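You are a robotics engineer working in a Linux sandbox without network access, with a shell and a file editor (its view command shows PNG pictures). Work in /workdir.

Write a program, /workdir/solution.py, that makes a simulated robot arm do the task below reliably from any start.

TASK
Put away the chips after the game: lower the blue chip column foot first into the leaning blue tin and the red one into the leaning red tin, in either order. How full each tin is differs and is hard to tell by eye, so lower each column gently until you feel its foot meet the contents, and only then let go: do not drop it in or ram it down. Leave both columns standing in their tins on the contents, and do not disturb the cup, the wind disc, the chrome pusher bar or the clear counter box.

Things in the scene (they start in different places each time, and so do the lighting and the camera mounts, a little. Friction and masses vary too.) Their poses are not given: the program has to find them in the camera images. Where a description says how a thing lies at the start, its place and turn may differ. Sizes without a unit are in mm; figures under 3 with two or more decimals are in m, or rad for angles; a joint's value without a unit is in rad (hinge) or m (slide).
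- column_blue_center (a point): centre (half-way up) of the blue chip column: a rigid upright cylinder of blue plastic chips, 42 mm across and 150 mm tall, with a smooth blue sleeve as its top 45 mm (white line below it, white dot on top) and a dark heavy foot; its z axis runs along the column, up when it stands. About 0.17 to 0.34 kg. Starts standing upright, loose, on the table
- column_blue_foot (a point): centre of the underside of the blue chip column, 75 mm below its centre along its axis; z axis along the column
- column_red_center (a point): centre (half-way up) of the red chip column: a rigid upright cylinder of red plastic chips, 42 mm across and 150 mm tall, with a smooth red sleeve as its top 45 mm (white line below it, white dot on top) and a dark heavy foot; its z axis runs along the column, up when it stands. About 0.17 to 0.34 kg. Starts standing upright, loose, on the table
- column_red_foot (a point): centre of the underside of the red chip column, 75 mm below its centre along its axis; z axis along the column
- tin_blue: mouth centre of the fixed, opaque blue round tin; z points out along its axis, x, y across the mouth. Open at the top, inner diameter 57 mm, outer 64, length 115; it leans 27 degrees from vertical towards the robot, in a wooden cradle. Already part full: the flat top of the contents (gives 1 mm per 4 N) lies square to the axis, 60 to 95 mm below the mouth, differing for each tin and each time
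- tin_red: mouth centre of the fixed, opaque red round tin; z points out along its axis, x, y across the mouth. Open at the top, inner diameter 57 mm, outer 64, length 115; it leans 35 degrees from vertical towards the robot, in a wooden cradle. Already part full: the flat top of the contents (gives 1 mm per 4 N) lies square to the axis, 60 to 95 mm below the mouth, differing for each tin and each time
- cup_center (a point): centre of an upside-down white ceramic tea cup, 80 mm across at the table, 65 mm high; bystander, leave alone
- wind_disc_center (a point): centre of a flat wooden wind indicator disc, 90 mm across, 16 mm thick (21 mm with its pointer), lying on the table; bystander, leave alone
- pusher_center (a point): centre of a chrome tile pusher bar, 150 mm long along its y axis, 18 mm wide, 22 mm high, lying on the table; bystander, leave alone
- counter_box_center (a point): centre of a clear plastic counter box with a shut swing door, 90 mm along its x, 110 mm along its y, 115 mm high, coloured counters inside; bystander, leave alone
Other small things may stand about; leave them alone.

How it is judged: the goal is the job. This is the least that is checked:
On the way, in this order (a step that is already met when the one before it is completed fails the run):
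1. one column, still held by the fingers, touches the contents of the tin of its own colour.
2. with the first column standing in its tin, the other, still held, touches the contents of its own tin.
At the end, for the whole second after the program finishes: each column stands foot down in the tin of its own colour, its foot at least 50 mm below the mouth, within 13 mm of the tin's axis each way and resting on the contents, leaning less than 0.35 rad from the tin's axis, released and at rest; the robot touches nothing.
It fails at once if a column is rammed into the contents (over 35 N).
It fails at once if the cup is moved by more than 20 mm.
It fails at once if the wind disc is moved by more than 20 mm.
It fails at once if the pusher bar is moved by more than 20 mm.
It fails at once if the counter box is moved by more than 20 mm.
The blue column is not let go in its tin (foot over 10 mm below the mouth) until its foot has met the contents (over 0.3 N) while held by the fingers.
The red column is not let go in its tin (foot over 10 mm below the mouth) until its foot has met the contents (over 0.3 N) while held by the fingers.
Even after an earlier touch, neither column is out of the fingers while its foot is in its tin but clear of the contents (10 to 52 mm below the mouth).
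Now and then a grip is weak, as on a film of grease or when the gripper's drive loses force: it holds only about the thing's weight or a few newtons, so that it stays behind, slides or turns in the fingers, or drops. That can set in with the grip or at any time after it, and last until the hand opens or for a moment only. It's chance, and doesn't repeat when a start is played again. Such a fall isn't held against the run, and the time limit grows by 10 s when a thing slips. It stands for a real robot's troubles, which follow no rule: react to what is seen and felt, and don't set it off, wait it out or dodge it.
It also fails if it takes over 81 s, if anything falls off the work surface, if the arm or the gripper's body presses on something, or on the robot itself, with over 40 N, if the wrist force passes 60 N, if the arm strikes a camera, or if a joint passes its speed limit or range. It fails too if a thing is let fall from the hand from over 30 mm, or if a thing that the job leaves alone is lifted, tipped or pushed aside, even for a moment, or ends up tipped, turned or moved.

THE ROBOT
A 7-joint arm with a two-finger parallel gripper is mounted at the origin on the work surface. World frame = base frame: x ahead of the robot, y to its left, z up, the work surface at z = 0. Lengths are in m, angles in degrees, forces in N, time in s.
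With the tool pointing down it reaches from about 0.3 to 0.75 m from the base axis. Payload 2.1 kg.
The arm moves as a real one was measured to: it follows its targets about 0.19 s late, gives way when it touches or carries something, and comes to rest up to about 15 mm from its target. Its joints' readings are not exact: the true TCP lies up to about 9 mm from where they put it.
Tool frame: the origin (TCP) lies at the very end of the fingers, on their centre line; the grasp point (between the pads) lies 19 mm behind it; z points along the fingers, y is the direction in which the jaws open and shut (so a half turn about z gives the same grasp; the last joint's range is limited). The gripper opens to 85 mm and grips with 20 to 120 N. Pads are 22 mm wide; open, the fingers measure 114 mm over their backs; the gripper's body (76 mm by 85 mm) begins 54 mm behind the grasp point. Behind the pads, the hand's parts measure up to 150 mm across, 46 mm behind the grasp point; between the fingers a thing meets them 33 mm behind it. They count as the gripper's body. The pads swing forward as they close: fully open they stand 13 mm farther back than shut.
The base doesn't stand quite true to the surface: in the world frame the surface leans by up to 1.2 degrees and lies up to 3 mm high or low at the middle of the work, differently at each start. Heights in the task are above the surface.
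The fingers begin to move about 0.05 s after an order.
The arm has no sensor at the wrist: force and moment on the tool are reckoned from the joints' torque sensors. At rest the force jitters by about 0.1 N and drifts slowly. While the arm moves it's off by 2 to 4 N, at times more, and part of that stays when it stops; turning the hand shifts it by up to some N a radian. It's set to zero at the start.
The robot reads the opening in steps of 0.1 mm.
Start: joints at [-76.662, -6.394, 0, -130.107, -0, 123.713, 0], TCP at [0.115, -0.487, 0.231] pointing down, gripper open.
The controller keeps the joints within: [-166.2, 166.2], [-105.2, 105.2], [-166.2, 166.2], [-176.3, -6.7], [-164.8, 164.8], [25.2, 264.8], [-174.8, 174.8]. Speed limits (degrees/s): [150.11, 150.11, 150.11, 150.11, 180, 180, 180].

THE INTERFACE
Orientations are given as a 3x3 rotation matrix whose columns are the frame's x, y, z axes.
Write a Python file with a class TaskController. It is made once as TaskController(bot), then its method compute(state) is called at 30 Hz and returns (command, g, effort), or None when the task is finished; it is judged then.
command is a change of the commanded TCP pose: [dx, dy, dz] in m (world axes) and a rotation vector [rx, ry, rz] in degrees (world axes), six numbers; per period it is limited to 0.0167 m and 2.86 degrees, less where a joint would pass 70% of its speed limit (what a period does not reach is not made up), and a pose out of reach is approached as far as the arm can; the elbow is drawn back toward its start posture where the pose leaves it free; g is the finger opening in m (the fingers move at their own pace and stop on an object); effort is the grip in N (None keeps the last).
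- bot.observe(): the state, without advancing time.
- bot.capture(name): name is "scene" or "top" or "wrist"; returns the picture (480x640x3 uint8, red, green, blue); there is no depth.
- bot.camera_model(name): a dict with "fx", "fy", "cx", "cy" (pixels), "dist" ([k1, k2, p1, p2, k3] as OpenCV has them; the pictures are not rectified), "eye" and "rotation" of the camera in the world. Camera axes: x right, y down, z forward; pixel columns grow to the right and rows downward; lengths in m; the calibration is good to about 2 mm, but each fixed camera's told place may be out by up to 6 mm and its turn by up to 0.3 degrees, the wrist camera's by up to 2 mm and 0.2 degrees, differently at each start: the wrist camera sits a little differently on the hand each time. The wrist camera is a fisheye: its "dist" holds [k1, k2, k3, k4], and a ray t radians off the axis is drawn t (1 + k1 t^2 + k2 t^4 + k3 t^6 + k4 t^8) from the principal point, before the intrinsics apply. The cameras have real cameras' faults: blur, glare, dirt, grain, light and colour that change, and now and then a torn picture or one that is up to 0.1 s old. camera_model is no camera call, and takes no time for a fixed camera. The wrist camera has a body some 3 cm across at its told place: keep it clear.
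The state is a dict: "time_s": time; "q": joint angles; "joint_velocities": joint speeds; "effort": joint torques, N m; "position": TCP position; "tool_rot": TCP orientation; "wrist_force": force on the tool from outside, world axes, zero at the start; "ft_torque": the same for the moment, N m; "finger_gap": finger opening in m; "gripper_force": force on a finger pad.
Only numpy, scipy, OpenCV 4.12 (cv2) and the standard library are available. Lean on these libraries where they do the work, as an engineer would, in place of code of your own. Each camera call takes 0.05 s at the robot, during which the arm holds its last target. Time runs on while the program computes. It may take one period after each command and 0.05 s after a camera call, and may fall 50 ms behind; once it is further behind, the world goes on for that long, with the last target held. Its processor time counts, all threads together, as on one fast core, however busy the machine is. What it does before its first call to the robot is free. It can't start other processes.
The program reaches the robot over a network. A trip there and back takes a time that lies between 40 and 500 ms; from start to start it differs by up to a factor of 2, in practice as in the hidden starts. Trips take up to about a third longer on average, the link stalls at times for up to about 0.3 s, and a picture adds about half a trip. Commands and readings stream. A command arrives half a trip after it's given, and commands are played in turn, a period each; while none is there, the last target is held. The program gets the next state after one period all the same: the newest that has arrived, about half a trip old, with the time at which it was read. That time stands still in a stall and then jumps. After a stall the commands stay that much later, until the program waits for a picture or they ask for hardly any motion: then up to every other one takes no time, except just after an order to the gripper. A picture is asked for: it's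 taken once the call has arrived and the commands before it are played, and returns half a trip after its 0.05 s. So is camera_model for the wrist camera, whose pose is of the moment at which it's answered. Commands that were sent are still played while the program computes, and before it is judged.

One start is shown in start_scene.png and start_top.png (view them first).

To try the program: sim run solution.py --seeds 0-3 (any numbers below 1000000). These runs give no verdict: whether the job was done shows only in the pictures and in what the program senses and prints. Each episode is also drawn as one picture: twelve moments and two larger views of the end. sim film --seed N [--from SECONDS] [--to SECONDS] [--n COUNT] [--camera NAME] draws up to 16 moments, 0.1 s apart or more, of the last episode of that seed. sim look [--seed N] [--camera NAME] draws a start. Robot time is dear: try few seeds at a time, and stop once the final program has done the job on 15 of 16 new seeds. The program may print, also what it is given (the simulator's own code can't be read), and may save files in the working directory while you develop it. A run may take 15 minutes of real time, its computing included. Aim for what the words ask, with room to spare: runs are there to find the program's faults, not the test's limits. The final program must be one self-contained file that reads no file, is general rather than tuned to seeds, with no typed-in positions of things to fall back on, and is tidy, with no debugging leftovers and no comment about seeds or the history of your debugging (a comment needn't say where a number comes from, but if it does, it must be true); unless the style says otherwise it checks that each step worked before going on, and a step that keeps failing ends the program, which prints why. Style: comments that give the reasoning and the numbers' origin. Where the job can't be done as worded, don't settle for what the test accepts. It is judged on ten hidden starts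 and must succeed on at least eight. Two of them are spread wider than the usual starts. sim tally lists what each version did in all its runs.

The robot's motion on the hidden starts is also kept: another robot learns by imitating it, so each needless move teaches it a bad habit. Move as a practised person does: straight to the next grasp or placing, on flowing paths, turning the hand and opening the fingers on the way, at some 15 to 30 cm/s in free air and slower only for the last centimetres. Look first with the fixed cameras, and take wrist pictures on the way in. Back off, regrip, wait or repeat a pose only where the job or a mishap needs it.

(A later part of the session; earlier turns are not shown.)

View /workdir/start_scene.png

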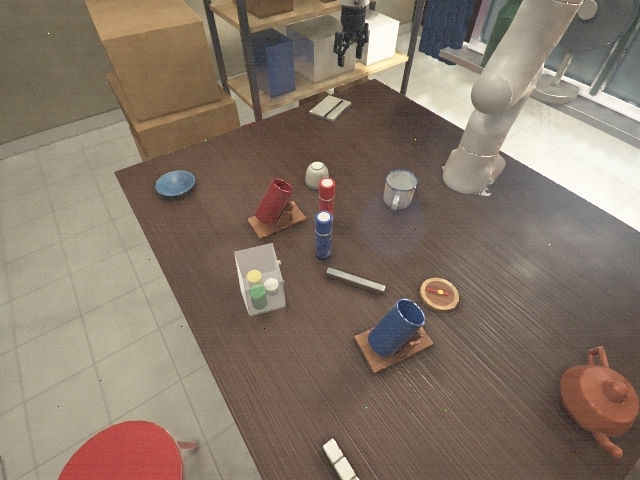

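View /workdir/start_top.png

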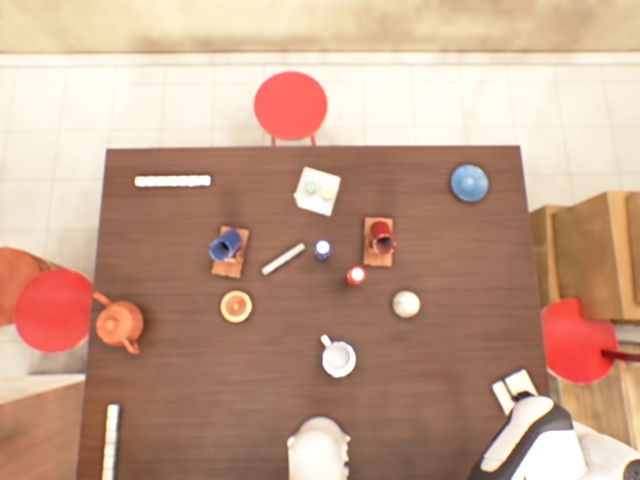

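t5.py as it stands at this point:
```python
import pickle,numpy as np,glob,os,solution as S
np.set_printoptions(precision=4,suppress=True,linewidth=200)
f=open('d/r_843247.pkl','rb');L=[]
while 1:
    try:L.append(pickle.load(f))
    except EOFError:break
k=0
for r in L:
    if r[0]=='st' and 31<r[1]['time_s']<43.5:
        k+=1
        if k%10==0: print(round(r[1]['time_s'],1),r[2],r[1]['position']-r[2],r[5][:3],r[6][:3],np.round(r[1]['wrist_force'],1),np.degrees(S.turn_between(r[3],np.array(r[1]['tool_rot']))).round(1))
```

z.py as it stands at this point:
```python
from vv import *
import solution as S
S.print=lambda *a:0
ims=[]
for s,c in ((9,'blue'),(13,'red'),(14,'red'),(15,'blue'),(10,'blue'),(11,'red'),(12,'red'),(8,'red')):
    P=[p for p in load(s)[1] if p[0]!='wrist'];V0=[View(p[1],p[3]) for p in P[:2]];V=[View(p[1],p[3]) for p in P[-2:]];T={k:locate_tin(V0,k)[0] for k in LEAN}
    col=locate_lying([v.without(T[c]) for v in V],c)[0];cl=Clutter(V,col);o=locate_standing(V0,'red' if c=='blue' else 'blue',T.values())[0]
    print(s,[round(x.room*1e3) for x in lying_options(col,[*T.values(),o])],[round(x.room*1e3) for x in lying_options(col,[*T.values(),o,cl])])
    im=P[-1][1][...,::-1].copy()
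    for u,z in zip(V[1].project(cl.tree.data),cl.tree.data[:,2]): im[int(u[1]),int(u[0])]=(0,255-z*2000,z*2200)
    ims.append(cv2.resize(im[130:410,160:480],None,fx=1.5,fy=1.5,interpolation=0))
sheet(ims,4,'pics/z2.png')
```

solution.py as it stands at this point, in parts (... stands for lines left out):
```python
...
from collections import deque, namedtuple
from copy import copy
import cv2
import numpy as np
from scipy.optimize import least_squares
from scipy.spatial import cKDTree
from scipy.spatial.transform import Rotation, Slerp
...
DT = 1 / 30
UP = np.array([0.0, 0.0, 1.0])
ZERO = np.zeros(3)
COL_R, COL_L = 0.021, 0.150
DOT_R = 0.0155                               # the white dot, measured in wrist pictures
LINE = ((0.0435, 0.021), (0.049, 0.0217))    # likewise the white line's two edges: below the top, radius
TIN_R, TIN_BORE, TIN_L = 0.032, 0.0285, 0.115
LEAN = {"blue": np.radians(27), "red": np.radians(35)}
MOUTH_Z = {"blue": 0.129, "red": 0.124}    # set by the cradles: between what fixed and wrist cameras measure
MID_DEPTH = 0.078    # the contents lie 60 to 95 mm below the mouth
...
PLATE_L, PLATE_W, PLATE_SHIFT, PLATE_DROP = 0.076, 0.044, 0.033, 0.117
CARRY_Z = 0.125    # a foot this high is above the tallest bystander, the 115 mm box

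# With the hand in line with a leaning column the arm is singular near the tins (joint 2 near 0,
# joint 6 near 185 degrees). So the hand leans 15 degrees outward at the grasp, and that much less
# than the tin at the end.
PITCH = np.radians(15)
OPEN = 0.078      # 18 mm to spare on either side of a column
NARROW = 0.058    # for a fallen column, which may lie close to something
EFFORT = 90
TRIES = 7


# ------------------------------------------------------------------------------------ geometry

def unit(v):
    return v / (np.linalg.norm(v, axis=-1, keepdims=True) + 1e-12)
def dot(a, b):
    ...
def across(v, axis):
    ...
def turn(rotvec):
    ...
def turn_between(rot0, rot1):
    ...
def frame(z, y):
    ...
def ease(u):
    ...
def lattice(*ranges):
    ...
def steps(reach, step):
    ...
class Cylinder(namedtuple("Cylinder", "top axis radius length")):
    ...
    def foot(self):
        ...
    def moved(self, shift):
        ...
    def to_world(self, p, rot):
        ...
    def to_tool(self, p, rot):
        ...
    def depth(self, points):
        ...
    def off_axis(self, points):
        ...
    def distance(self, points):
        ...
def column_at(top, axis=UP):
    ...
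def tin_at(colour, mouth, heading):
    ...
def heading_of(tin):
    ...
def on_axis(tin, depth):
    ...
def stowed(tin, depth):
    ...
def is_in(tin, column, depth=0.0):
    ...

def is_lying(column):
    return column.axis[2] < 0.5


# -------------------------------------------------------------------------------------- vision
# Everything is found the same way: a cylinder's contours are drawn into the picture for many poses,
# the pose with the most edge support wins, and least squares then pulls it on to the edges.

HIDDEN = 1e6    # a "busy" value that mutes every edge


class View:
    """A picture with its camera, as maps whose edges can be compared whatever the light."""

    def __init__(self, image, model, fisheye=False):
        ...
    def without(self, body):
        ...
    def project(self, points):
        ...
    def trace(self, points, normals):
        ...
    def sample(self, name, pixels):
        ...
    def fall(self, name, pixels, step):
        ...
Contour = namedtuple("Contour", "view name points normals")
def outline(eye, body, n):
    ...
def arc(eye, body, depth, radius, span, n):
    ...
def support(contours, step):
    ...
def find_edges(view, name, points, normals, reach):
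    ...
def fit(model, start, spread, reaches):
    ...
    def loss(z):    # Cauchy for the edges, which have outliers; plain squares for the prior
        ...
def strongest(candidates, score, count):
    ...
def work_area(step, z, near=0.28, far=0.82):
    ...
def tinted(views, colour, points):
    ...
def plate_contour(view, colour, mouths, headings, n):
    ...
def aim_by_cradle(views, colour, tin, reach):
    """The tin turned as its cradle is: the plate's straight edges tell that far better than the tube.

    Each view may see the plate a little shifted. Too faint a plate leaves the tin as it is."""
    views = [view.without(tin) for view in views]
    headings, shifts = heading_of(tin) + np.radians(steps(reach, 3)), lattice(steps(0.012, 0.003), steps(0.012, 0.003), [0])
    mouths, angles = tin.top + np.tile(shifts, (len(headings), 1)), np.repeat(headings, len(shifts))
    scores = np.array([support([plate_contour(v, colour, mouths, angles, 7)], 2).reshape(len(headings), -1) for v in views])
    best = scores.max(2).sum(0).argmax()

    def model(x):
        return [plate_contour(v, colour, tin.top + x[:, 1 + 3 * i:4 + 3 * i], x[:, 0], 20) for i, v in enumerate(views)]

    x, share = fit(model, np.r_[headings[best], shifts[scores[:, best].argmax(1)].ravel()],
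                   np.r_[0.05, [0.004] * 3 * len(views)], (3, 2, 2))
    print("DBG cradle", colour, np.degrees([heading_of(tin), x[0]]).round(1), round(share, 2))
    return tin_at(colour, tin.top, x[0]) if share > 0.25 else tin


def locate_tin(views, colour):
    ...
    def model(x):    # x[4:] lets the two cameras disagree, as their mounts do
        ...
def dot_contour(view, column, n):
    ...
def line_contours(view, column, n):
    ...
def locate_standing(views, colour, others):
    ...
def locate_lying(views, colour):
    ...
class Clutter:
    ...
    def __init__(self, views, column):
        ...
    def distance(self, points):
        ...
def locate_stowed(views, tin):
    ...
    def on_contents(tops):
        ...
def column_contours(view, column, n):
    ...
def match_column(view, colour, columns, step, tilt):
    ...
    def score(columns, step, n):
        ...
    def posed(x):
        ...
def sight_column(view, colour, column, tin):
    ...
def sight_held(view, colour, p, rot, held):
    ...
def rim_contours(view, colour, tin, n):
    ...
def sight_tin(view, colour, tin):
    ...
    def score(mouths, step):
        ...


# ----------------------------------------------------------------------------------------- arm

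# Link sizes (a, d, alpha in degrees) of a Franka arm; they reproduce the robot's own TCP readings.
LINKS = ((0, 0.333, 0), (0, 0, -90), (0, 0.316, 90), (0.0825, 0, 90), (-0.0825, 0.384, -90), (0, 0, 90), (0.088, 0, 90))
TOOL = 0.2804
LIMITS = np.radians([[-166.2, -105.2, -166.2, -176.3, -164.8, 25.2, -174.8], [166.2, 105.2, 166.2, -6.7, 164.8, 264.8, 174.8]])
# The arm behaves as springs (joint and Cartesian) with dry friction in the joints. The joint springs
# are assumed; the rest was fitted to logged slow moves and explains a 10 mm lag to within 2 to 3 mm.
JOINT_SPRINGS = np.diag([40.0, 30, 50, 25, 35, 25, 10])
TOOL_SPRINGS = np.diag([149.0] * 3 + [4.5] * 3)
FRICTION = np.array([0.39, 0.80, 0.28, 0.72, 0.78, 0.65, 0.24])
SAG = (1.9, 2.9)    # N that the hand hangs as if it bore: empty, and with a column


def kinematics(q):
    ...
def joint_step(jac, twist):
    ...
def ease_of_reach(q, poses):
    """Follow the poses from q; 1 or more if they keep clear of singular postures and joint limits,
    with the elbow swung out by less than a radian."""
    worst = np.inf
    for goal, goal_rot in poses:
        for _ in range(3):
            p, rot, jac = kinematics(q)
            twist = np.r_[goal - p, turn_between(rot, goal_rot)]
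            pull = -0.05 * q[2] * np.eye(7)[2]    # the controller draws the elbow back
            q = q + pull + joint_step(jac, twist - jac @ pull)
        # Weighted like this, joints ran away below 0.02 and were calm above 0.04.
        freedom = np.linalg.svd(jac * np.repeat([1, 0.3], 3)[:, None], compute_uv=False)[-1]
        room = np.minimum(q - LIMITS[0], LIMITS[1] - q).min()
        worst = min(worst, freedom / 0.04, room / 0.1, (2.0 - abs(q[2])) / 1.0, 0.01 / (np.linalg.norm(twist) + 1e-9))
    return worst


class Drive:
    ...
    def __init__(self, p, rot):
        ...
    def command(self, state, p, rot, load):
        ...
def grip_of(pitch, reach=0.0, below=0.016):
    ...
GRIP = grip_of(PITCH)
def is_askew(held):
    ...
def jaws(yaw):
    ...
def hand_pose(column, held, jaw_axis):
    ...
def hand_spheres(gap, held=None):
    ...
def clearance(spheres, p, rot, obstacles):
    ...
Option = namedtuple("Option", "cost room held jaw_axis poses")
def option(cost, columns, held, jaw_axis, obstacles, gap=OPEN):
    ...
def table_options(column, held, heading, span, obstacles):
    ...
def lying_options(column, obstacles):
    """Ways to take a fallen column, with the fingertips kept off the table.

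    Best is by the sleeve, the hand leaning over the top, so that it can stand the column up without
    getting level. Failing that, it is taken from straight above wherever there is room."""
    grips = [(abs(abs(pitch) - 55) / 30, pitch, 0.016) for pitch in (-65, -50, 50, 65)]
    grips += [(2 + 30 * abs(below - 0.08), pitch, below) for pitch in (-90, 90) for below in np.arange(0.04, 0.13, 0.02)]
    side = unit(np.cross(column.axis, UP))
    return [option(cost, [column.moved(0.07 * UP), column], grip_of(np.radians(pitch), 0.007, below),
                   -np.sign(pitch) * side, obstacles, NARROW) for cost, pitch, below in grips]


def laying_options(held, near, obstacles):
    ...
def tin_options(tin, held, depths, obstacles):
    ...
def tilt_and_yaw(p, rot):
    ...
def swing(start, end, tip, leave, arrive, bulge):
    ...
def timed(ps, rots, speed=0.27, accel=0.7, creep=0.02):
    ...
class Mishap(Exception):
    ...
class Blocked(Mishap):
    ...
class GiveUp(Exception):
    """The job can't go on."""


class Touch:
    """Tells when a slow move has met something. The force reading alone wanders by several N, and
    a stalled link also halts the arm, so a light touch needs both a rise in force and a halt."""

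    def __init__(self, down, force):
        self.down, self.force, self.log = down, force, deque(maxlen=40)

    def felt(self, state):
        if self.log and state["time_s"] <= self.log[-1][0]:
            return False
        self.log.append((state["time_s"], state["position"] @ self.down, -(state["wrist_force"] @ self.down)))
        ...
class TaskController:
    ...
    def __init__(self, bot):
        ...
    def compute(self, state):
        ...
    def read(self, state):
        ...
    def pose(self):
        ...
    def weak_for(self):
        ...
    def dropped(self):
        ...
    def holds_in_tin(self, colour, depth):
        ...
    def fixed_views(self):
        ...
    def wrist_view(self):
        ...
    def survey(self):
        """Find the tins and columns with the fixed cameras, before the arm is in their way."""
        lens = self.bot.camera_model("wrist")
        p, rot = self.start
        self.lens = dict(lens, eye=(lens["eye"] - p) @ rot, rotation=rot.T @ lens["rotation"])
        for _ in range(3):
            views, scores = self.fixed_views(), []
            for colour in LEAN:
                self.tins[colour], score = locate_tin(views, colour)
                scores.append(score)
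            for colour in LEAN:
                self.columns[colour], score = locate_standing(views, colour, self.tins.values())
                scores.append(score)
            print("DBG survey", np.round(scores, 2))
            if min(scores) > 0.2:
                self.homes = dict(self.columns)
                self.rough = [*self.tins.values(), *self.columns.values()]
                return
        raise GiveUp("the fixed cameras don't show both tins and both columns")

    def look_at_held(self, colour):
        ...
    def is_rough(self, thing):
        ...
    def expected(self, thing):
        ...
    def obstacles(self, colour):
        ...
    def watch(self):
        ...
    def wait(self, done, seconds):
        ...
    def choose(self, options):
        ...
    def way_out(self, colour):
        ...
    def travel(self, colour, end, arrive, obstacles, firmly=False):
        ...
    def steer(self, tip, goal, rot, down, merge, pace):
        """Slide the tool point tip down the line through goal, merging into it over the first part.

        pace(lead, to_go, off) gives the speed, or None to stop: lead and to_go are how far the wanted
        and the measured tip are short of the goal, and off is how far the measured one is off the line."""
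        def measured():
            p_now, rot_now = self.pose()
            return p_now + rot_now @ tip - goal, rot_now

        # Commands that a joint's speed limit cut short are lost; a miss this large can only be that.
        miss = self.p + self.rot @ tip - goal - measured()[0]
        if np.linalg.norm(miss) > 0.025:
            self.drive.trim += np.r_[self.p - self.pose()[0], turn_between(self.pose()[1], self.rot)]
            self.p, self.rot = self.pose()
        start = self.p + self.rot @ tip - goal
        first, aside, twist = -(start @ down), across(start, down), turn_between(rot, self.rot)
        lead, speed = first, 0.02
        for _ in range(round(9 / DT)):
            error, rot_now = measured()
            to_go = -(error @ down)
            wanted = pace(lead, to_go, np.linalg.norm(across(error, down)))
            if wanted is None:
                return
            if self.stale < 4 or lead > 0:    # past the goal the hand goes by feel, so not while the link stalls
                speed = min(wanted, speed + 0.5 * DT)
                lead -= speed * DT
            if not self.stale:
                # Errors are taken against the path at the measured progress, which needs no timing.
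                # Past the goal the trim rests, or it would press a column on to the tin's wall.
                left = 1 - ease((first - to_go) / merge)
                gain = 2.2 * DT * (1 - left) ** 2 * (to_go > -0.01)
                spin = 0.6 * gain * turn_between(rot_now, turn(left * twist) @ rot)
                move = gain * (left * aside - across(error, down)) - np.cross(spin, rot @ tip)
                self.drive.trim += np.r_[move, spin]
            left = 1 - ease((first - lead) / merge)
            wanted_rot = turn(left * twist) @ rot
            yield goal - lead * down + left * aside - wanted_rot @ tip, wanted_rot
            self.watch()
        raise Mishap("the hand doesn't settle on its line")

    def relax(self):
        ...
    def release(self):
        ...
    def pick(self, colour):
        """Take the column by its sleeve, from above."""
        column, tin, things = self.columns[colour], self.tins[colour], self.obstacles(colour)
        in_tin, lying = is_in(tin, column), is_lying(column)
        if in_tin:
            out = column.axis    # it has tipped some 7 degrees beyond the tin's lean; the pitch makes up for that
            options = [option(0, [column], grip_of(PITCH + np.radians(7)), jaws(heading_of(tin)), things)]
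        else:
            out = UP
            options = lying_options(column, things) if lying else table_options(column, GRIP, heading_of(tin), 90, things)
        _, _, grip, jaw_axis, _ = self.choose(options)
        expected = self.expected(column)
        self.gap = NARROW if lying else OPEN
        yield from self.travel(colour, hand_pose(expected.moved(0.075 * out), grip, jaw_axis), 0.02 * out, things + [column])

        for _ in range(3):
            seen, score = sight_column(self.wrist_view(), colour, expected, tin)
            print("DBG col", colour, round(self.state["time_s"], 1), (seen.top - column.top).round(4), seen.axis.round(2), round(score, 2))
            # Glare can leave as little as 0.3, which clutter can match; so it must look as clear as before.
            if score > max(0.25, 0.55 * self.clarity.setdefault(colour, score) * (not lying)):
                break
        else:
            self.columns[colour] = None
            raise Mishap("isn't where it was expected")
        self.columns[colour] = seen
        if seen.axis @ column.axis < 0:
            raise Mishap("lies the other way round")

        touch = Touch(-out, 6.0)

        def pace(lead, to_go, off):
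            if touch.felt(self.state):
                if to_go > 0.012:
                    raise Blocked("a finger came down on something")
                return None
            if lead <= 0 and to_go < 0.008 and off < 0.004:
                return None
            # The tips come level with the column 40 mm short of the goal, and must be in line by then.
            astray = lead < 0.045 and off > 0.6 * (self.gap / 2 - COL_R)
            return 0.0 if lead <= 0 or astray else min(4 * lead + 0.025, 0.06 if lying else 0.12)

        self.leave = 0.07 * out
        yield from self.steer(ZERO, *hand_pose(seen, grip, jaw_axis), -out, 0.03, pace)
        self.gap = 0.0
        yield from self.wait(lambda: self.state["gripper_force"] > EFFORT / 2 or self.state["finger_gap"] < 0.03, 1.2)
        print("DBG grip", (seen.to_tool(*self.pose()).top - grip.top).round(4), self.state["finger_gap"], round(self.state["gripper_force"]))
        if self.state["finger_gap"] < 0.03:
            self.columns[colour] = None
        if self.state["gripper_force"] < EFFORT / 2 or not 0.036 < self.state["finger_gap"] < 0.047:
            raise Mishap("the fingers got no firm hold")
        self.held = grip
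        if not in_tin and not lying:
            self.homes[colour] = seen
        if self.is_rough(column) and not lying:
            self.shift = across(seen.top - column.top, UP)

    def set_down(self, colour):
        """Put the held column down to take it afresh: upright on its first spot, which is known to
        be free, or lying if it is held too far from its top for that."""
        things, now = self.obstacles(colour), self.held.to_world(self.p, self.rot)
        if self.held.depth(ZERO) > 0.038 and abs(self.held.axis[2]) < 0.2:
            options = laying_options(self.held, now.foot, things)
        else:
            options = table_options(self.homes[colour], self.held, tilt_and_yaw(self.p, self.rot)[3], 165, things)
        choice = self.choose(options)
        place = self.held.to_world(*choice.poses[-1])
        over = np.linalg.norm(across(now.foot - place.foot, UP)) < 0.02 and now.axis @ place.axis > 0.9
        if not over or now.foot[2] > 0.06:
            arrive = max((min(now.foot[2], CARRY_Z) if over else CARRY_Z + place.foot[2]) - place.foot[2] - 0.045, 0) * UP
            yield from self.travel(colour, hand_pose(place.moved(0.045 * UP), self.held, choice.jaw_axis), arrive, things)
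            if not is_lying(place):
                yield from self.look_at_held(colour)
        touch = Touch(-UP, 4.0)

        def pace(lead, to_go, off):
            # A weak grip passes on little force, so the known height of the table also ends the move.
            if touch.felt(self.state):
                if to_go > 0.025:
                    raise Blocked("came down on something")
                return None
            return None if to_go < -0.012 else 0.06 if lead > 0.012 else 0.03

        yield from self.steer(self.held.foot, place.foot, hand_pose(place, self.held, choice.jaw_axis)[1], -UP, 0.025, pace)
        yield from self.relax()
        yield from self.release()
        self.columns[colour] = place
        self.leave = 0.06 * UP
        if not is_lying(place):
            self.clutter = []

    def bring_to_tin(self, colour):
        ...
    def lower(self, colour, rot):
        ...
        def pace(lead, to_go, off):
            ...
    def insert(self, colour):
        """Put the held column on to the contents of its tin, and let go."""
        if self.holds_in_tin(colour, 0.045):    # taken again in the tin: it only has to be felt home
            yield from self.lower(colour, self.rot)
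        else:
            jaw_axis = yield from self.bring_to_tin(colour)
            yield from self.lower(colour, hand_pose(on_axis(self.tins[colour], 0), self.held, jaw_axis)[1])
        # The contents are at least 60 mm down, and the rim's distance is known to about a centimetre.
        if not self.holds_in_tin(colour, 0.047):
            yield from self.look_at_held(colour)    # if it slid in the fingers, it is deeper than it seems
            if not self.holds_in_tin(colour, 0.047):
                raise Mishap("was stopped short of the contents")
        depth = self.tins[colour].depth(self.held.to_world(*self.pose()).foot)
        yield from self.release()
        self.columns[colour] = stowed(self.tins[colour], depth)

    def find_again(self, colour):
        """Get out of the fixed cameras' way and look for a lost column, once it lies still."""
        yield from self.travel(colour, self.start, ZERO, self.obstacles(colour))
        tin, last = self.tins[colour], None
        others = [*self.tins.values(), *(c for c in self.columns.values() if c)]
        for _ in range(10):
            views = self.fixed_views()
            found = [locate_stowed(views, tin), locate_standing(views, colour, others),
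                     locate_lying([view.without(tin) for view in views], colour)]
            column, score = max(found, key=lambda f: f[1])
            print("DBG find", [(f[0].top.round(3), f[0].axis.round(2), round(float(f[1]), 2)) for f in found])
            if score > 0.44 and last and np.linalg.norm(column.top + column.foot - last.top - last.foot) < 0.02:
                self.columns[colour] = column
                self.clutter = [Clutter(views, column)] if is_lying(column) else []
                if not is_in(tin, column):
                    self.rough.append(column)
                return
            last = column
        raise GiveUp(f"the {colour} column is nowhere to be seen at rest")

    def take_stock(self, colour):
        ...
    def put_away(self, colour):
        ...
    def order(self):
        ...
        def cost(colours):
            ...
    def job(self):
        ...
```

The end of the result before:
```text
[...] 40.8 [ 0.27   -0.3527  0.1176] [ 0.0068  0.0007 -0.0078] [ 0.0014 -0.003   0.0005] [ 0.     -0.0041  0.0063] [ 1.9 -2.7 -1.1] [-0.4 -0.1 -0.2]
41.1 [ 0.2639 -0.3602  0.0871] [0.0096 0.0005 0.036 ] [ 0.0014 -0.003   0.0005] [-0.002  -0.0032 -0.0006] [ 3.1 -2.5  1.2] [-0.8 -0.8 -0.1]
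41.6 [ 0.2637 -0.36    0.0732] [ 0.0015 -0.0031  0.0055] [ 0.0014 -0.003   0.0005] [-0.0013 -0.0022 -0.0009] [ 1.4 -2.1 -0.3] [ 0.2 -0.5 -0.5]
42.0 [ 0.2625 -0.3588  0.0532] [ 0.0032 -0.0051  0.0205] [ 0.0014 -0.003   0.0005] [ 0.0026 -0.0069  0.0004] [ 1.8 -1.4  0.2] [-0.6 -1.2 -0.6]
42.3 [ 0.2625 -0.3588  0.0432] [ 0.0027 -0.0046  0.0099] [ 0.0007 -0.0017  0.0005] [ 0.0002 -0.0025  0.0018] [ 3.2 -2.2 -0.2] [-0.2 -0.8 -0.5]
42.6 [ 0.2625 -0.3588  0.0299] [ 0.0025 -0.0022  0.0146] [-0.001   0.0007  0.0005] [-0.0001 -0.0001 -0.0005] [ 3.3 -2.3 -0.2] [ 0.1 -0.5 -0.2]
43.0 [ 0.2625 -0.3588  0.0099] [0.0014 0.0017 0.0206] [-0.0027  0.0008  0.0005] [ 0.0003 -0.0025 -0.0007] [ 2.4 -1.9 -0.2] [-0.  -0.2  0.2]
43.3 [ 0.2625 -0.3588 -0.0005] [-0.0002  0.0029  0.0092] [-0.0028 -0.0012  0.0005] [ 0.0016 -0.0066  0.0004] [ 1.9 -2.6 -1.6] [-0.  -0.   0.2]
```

```bash
cd /workdir && sed -i 's/31<r\[1\]\[.time_s.\]<43.5/28.5<r[1]["time_s"]<31.6/; s/k%10==0/k%3==0/' t5.py && python3 t5.py
```

```text
29.2 [ 0.1198 -0.4814  0.2276] [-0.0017 -0.0057 -0.0279] [ 0.0035  0.0002 -0.035 ] [ 0.0018 -0.0047  0.008 ] [-1.5  0.8  1.9] [-2.  -1.2 -0.4]
29.3 [ 0.1277 -0.4746  0.2238] [-0.0094 -0.0123 -0.024 ] [ 0.0035  0.0002 -0.035 ] [ 0.0021 -0.0047  0.0068] [-2.   0.8  1.9] [-3.6 -2.4 -1.7]
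29.4 [ 0.1392 -0.4648  0.2179] [-0.018  -0.0209 -0.0183] [ 0.0035  0.0002 -0.035 ] [ 0.0022 -0.0047  0.0064] [-2.3 -0.5  2.2] [-5.7 -4.1 -3.2]
29.5 [ 0.1534 -0.4526  0.2104] [-0.0255 -0.0272 -0.0128] [ 0.0035  0.0002 -0.035 ] [ 0.0023 -0.0046  0.0063] [-1.7 -1.2  2.4] [-7.5 -5.6 -4.5]
29.6 [ 0.1677 -0.4402  0.2025] [-0.0303 -0.0304 -0.0088] [ 0.0035  0.0002 -0.035 ] [ 0.0023 -0.0045  0.0062] [-1.7 -1.3  1.5] [-8.7 -6.2 -5.4]
29.7 [ 0.182  -0.428   0.1942] [-0.0326 -0.0314 -0.0062] [ 0.0035  0.0002 -0.035 ] [ 0.0023 -0.0044  0.0061] [-0.2 -0.8  0.6] [-9.3 -6.2 -5.7]
29.8 [ 0.1962 -0.4158  0.1855] [-0.0327 -0.0312 -0.0047] [ 0.0035  0.0002 -0.035 ] [ 0.0032 -0.0038  0.006 ] [ 1.2 -1.3  1.1] [-9.7 -6.  -5.8]
29.9 [ 0.2103 -0.4037  0.1763] [-0.0319 -0.0306 -0.0037] [ 0.0035  0.0002 -0.035 ] [ 0.0043 -0.0031  0.0058] [ 0.5 -0.6  0.5] [-9.9 -5.7 -5.7]
30.0 [ 0.2243 -0.3917  0.1664] [-0.0313 -0.0304 -0.0026] [ 0.0035  0.0002 -0.035 ] [ 0.0047 -0.0026  0.0057] [0.7 0.2 1. ] [-10.3  -5.3  -5.6]
30.1 [ 0.238  -0.3799  0.1556] [-0.0319 -0.0305 -0.0008] [ 0.0035  0.0002 -0.035 ] [ 0.0049 -0.0021  0.0056] [ 0.6 -1.3  0.7] [-10.7  -4.8  -5.4]
30.2 [ 0.2514 -0.3684  0.1435] [-0.0328 -0.0307  0.0022] [ 0.0035  0.0002 -0.035 ] [ 0.005  -0.0017  0.0056] [ 0.4 -1.3 -0.3] [-11.   -4.3  -5.1]
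30.3 [ 0.2633 -0.3582  0.1296] [-0.0318 -0.0293  0.0063] [ 0.0035  0.0002 -0.035 ] [ 0.005  -0.0014  0.0055] [ 1.  -2.3  0.5] [-10.8  -3.8  -4.6]
30.4 [ 0.2706 -0.3519  0.1157] [-0.0258 -0.024   0.0094] [ 0.0035  0.0002 -0.035 ] [ 0.005  -0.001   0.0055] [ 2.7 -0.8  0.6] [-9.4 -3.2 -3.5]
30.5 [ 0.2722 -0.3505  0.1035] [-0.0142 -0.0144  0.0092] [ 0.0035  0.0002 -0.035 ] [ 0.0058 -0.0022  0.0022] [ 1.7 -1.  -0.2] [-6.6 -2.1 -1.9]
30.6 [ 0.2722 -0.3505  0.0955] [-0.0026 -0.0061  0.0023] [ 0.0035  0.0002 -0.035 ] [ 0.0037 -0.     -0.    ] [ 3.5 -0.8  0.1] [-4.1 -1.2 -0.4]
30.7 [ 0.2722 -0.3505  0.0906] [ 0.0049 -0.0019 -0.0098] [ 0.0035  0.0002 -0.035 ] [ 0.0028  0.001  -0.0008] [ 4. -1. -2.] [-2.7 -0.7  0.5]
30.8 [ 0.2722 -0.3505  0.0876] [ 0.005   0.0012 -0.0212] [ 0.0035  0.0002 -0.035 ] [ 0.0024  0.0014 -0.001 ] [ 2.4 -1.4 -0.3] [-1.6 -0.1  0.8]
31.1 [ 0.2742 -0.3475  0.0501] [-0.0001 -0.0002  0.    ] [ 0.0014 -0.003   0.0005] [ 0.0022  0.0016 -0.0011] [ 2.5 -2.3  0.2] [-0. -0. -0.]
31.2 [ 0.2742 -0.3475  0.0501] [ 0.0001 -0.0004  0.0002] [ 0.0014 -0.003   0.0005] [ 0.002   0.0017 -0.0011] [ 2.3 -2.4 -0.1] [-0. -0. -0.]
31.3 [ 0.2742 -0.3475  0.0501] [ 0.0003 -0.0006  0.0001] [ 0.0014 -0.003   0.0005] [ 0.002   0.0017 -0.0012] [ 2.1 -2.5 -0. ] [-0.1 -0.1 -0.1]
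31.4 [ 0.2742 -0.3475  0.0501] [ 0.0003 -0.0007  0.    ] [ 0.0014 -0.003   0.0005] [ 0.002   0.0017 -0.0012] [ 2.  -2.3 -0.2] [-0.1 -0.1 -0.1]
31.5 [ 0.2742 -0.3475  0.0501] [ 0.0003 -0.0007  0.0001] [ 0.0014 -0.003   0.0005] [ 0.002   0.0017 -0.0012] [ 1.9 -2.2 -0. ] [-0.1 -0.1 -0.1]
```

```bash
cd /workdir && grep "DBG find" runs.log | sed 's/array//g' | cut -c1-220 | awk 'NR%2==0' | tail -30; awk 'length>120{print FILENAME": "FNR": "length}' solution.py; grep -h -E "DBG (col|held|tin|final|survey|touch)" runs.log | wc -l
```

```text
    DBG find [(([ 0.293, -0.022,  0.15 ]), ([0., 0., 1.]), np.float32(0.37)), (([ 0.799, -0.016,  0.021]), ([0.17, 0.98, 0.  ]), np.float32(0.39)), (([ 0.502, -0.217,  0.184]), ([-0.54, -0.01,  0.84]), 0.3)]
    DBG find [(([ 0.67 , -0.265,  0.15 ]), ([0., 0., 1.]), np.float32(0.36)), (([ 0.452, -0.321,  0.021]), ([-0.34, -0.94, -0.  ]), np.float32(0.72)), (([ 0.55 , -0.275,  0.173]), ([-0.65, -0.07,  0.76]), 0.3)]
    DBG find [(([ 0.478, -0.106,  0.201]), ([-0.57, -0.06,  0.82]), 0.32), (([0.71 , 0.006, 0.15 ]), ([0., 0., 1.]), 0.41), (([ 0.286, -0.18 ,  0.021]), ([-0.94, -0.34, -0.  ]), 0.83)]
    DBG find [(([0.611, 0.168, 0.188]), ([-0.5 ,  0.07,  0.86]), 0.46), (([0.615, 0.091, 0.15 ]), ([0., 0., 1.]), 0.57), (([0.683, 0.098, 0.021]), ([1., 0., 0.]), 0.81)]
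    DBG find [(([ 0.533, -0.088,  0.193]), ([-0.37,  0.23,  0.9 ]), 0.29), (([0.378, 0.536, 0.15 ]), ([0., 0., 1.]), 0.28), (([ 0.284, -0.052,  0.021]), ([-0.98,  0.17,  0.  ]), 0.81)]
    DBG find [(([0.478, 0.354, 0.194]), ([-0.43,  0.11,  0.9 ]), 0.33), (([ 0.441, -0.29 ,  0.15 ]), ([0., 0., 1.]), 0.29), (([0.231, 0.426, 0.021]), ([-0.94,  0.34,  0.  ]), 0.71)]
    DBG find [(([0.563, 0.277, 0.168]), ([-0.67,  0.05,  0.74]), 0.6), (([ 0.53 , -0.205,  0.15 ]), ([0., 0., 1.]), 0.51), (([ 0.552, -0.17 ,  0.021]), ([0.5 , 0.87, 0.  ]), 0.41)]
    DBG find [(([0.567, 0.278, 0.154]), ([-0.69,  0.07,  0.72]), 0.47), (([ 0.531, -0.205,  0.15 ]), ([0., 0., 1.]), 0.5), (([ 0.552, -0.17 ,  0.021]), ([0.5 , 0.87, 0.  ]), 0.41)]
    DBG find [(([0.567, 0.278, 0.154]), ([-0.69,  0.07,  0.72]), 0.48), (([ 0.531, -0.205,  0.15 ]), ([0., 0., 1.]), 0.51), (([ 0.552, -0.17 ,  0.021]), ([0.5 , 0.87, 0.  ]), 0.41)]
    DBG find [(([0.567, 0.278, 0.155]), ([-0.69,  0.07,  0.72]), 0.47), (([ 0.531, -0.205,  0.15 ]), ([0., 0., 1.]), 0.51), (([ 0.552, -0.17 ,  0.021]), ([0.5 , 0.87, 0.  ]), 0.41)]
    DBG find [(([0.567, 0.278, 0.154]), ([-0.69,  0.07,  0.72]), 0.47), (([ 0.531, -0.205,  0.15 ]), ([0., 0., 1.]), 0.51), (([ 0.552, -0.17 ,  0.021]), ([0.5 , 0.87, 0.  ]), 0.41)]
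    DBG find [(([0.567, 0.278, 0.155]), ([-0.69,  0.07,  0.72]), 0.47), (([ 0.531, -0.205,  0.15 ]), ([0., 0., 1.]), 0.51), (([ 0.552, -0.17 ,  0.021]), ([0.5 , 0.87, 0.  ]), 0.42)]
    DBG find [(([0.567, 0.278, 0.154]), ([-0.69,  0.07,  0.72]), 0.46), (([ 0.531, -0.205,  0.15 ]), ([0., 0., 1.]), 0.5), (([ 0.552, -0.17 ,  0.021]), ([0.5 , 0.87, 0.  ]), 0.41)]
    DBG find [(([ 0.481, -0.11 ,  0.199]), ([-0.56, -0.09,  0.82]), 0.33), (([0.709, 0.005, 0.15 ]), ([0., 0., 1.]), 0.41), (([ 0.276, -0.147,  0.021]), ([-0.98, -0.17, -0.  ]), 0.88)]
    DBG find [(([0.521, 0.239, 0.155]), ([-0.63,  0.09,  0.78]), 0.67), (([0.624, 0.134, 0.15 ]), ([0., 0., 1.]), 0.59), (([0.676, 0.17 , 0.021]), ([0.77, 0.64, 0.  ]), 0.94)]
    DBG find [(([0.573, 0.101, 0.168]), ([-0.5 ,  0.11,  0.86]), 0.62), (([0.41, 0.16, 0.15]), ([0., 0., 1.]), 0.36), (([0.447, 0.194, 0.021]), ([0.17, 0.98, 0.  ]), 0.72)]
    DBG find [(([0.586, 0.165, 0.174]), ([-0.54, -0.09,  0.84]), 0.67), (([0.702, 0.043, 0.15 ]), ([0., 0., 1.]), 0.59), (([0.771, 0.021, 0.021]), ([ 0.87, -0.5 , -0.  ]), 0.99)]
    DBG find [(([0.519, 0.197, 0.168]), ([-0.69, -0.15,  0.71]), 0.3), (([0.515, 0.195, 0.15 ]), ([0., 0., 1.]), 0.46), (([0.418, 0.559, 0.021]), ([0.98, 0.17, 0.  ]), 0.34)]
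    DBG find [(([0.521, 0.24 , 0.155]), ([-0.62,  0.1 ,  0.78]), 0.65), (([0.689, 0.096, 0.15 ]), ([0., 0., 1.]), 0.43), (([0.731, 0.146, 0.021]), ([0.5 , 0.87, 0.  ]), 0.83)]
    DBG find [(([0.554, 0.095, 0.155]), ([-0.63,  0.07,  0.77]), 0.66), (([0.575, 0.18 , 0.15 ]), ([0., 0., 1.]), 0.24), (([0.516, 0.215, 0.021]), ([0., 1., 0.]), 0.84)]
    DBG find [(([0.586, 0.165, 0.175]), ([-0.54, -0.09,  0.84]), 0.67), (([0.702, 0.043, 0.15 ]), ([0., 0., 1.]), 0.58), (([0.769, 0.015, 0.021]), ([ 0.87, -0.5 , -0.  ]), 0.99)]
    DBG find [(([ 0.532, -0.088,  0.193]), ([-0.37,  0.23,  0.9 ]), 0.27), (([0.378, 0.534, 0.15 ]), ([0., 0., 1.]), 0.29), (([ 0.283, -0.034,  0.021]), ([-0.94,  0.34,  0.  ]), 0.88)]
    DBG find [(([ 0.519, -0.118,  0.201]), ([-0.43,  0.02,  0.9 ]), 0.43), (([0.378, 0.535, 0.15 ]), ([0., 0., 1.]), 0.26), (([ 0.275, -0.372,  0.021]), ([ 0.64, -0.77, -0.  ]), 0.62)]
solution.py: 344: 124
solution.py: 346: 124
solution.py: 542: 127
solution.py: 679: 121
solution.py: 867: 165
solution.py: 1007: 122
solution.py: 1011: 125
solution.py: 1015: 139
solution.py: 1043: 141
solution.py: 1066: 122
solution.py: 1067: 122
solution.py: 1080: 124
solution.py: 1101: 125
453
```

```bash
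cd /workdir && cp solution.py v19.py && cat > e20.py <<'E'
exec(open('edl.py').read())
import re
s=re.sub(r'^ *print\("DBG.*\n','',s,flags=re.M)
rep('''        # Commands that a joint's speed limit cut short are lost; a miss this large can only be that.
        miss = self.p + self.rot @ tip - goal - measured()[0]
        if np.linalg.norm(miss) > 0.025:
''','''        def caught_up():    # the arm comes to rest within 15 mm of its target
            return np.linalg.norm(self.p + self.rot @ tip - goal - measured()[0]) < 0.025

        # A miss that outlasts the lag is commands lost to a joint's speed limit: start from where the arm is.
        if not (yield from self.wait(caught_up, 1.0)):
''')
rep('''        for _ in range(round(9 / DT)):
            error, rot_now''','''        for t in np.arange(0, 9, DT):
            error, rot_now''')
rep('''                left = 1 - ease((first - to_go) / merge)
''','''                left = unmerged(to_go, t)
''')
rep('''            left = 1 - ease((first - lead) / merge)
''','''            left = unmerged(lead, t)
''')
rep('''        lead, speed = first, 0.02
''','''        lead, speed = first, 0.02

        def unmerged(short, t):    # a hand that is held back to get in line merges with time instead
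            return 1 - ease(max((first - short) / merge, t - 1))

''')
rep('''            found = [locate_stowed(views, tin), locate_standing(views, colour, others),
                     locate_lying([view.without(tin) for view in views], colour)]
''','''            inside, score = locate_stowed(views, tin)    # an empty tin's rim can score up to 0.7 as a white dot
            found = [(inside, score - 0.25), locate_standing(views, colour, others),
                     locate_lying([view.without(tin) for view in views], colour)]
''')
rep('''    headings, shifts = heading_of(tin) + np.radians(steps(reach, 3)), lattice(steps(0.012, 0.003), steps(0.012, 0.003), [0])
''','''    headings = heading_of(tin) + np.radians(steps(reach, 3))
    shifts = lattice(steps(0.012, 0.003), steps(0.012, 0.003), [0])
''')
rep('''    scores = np.array([support([plate_contour(v, colour, mouths, angles, 7)], 2).reshape(len(headings), -1) for v in views])
''','''    scores = np.array([support([plate_contour(v, colour, mouths, angles, 7)], 2) for v in views])
    scores = scores.reshape(len(views), len(headings), -1)
''')
rep('''LIMITS = np.radians([[-166.2, -105.2, -166.2, -176.3, -164.8, 25.2, -174.8], [166.2, 105.2, 166.2, -6.7, 164.8, 264.8, 174.8]])
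''','''LIMITS = np.radians([[-166.2, -105.2, -166.2, -176.3, -164.8, 25.2, -174.8],
                     [166.2, 105.2, 166.2, -6.7, 164.8, 264.8, 174.8]])
''')
rep('''    grips += [(2 + 30 * abs(below - 0.08), pitch, below) for pitch in (-90, 90) for below in np.arange(0.04, 0.13, 0.02)]
''','''    grips += [(2 + 30 * abs(below - 0.08), pitch, below)
              for pitch in (-90, 90) for below in np.arange(0.04, 0.13, 0.02)]
''')
between('''        in_tin, lying = is_in(tin, column), is_lying(column)''','''        for _ in range(3):
            seen, score = sight_column''','''        in_tin, lying = is_in(tin, column), is_lying(column)
        if in_tin:    # it has tipped some 7 degrees beyond the tin's lean; the pitch makes up for that
            options = [option(0, [column], grip_of(PITCH + np.radians(7)), jaws(heading_of(tin)), things)]
        elif lying:
            options = lying_options(column, things)
        else:
            options = table_options(column, GRIP, heading_of(tin), 90, things)
        _, _, grip, jaw_axis, _ = self.choose(options)
        out, expected = column.axis if in_tin else UP, self.expected(column)
        self.gap = NARROW if lying else OPEN
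        # From 75 mm short of the grasp the wrist camera sees the whole column, and the tips are well clear of it.
        above = hand_pose(expected.moved(0.075 * out), grip, jaw_axis)
        yield from self.travel(colour, above, 0.02 * out, things + [column])

''')
rep('''            arrive = max((min(now.foot[2], CARRY_Z) if over else CARRY_Z + place.foot[2]) - place.foot[2] - 0.045, 0) * UP
            yield from self.travel(colour, hand_pose(place.moved(0.045 * UP), self.held, choice.jaw_axis), arrive, things)
''','''            height = min(now.foot[2], CARRY_Z) - place.foot[2] if over else CARRY_Z
            above = hand_pose(place.moved(0.045 * UP), self.held, choice.jaw_axis)
            yield from self.travel(colour, above, max(height - 0.045, 0) * UP, things)
''')
rep('''        yield from self.steer(self.held.foot, place.foot, hand_pose(place, self.held, choice.jaw_axis)[1], -UP, 0.025, pace)
''','''        _, rot = hand_pose(place, self.held, choice.jaw_axis)
        yield from self.steer(self.held.foot, place.foot, rot, -UP, 0.025, pace)
''')
rep('''        yield from self.release()
        self.columns[colour] = stowed(self.tins[colour], depth)
''','''        print(f"{self.state['time_s']:.1f} s, {colour} column: met the contents {1000 * depth:.0f} mm down.")
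        yield from self.release()
        self.columns[colour] = stowed(self.tins[colour], depth)
''')
rep('''# the pose with the most edge support wins, and least squares then pulls it on to the edges.
''','''# the pose with the most edge support wins, and least squares then pulls it on to the edges.
# Colour scales and support thresholds were set by trial on pictures from all three cameras.
''')
rep('''    def __init__(self, down, force):
''','''    def __init__(self, down, force):
''')
rep('''EFFORT = 90
''','''EFFORT = 90       # N; leaning in the hand, a column's weight tries to turn it between the pads
''')
save()
E
python3 e20.py && grep -n DBG solution.py; awk 'length>120{print FNR": "length}' solution.py; python3 -m pyflakes solution.py 2>&1 | head; python3 -c "import solution"; grep -n "def steer" -A52 solution.py
```

```text
944:    def steer(self, tip, goal, rot, down, merge, pace):
945-        """Slide the tool point tip down the line through goal, merging into it over the first part.
946-
947-        pace(lead, to_go, off) gives the speed, or None to stop: lead and to_go are how far the wanted
948-        and the measured tip are short of the goal, and off is how far the measured one is off the line."""
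949-        def measured():
950-            p_now, rot_now = self.pose()
951-            return p_now + rot_now @ tip - goal, rot_now
952-
953-        def caught_up():    # the arm comes to rest within 15 mm of its target
954-            return np.linalg.norm(self.p + self.rot @ tip - goal - measured()[0]) < 0.025
955-
956-        # A miss that outlasts the lag is commands lost to a joint's speed limit: start from where the arm is.
957-        if not (yield from self.wait(caught_up, 1.0)):
958-            self.drive.trim += np.r_[self.p - self.pose()[0], turn_between(self.pose()[1], self.rot)]
959-            self.p, self.rot = self.pose()
960-        start = self.p + self.rot @ tip - goal
961-        first, aside, twist = -(start @ down), across(start, down), turn_between(rot, self.rot)
962-        lead, speed = first, 0.02
963-
964-        def unmerged(short, t):    # a hand that is held back to get in line merges with time instead
965-            return 1 - ease(max((first - short) / merge, t - 1))
966-
967-        for t in np.arange(0, 9, DT):
968-            error, rot_now = measured()
969-            to_go = -(error @ down)
970-            wanted = pace(lead, to_go, np.linalg.norm(across(error, down)))
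971-            if wanted is None:
972-                return
973-            if self.stale < 4 or lead > 0:    # past the goal the hand goes by feel, so not while the link stalls
974-                speed = min(wanted, speed + 0.5 * DT)
975-                lead -= speed * DT
976-            if not self.stale:
977-                # Errors are taken against the path at the measured progress, which needs no timing.
978-                # Past the goal the trim rests, or it would press a column on to the tin's wall.
979-                left = unmerged(to_go, t)
980-                gain = 2.2 * DT * (1 - left) ** 2 * (to_go > -0.01)
981-                spin = 0.6 * gain * turn_between(rot_now, turn(left * twist) @ rot)
982-                move = gain * (left * aside - across(error, down)) - np.cross(spin, rot @ tip)
983-                self.drive.trim += np.r_[move, spin]
984-            left = unmerged(lead, t)
985-            wanted_rot = turn(left * twist) @ rot
986-            yield goal - lead * down + left * aside - wanted_rot @ tip, wanted_rot
987-            self.watch()
988-        raise Mishap("the hand doesn't settle on its line")
989-
990-    def relax(self):
991-        """Bring the target back to where the arm is, so that it neither presses nor springs forward."""
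992-        (p0, rot0), (p1, rot1) = (self.p, self.rot), self.pose()
993-        for u in (0.25, 0.5, 0.75, 1.0, 1.0):
994-            yield p0 + u * (p1 - p0), turn(u * turn_between(rot0, rot1)) @ rot0
995-            self.drive.slide[:] = 0
996-
```

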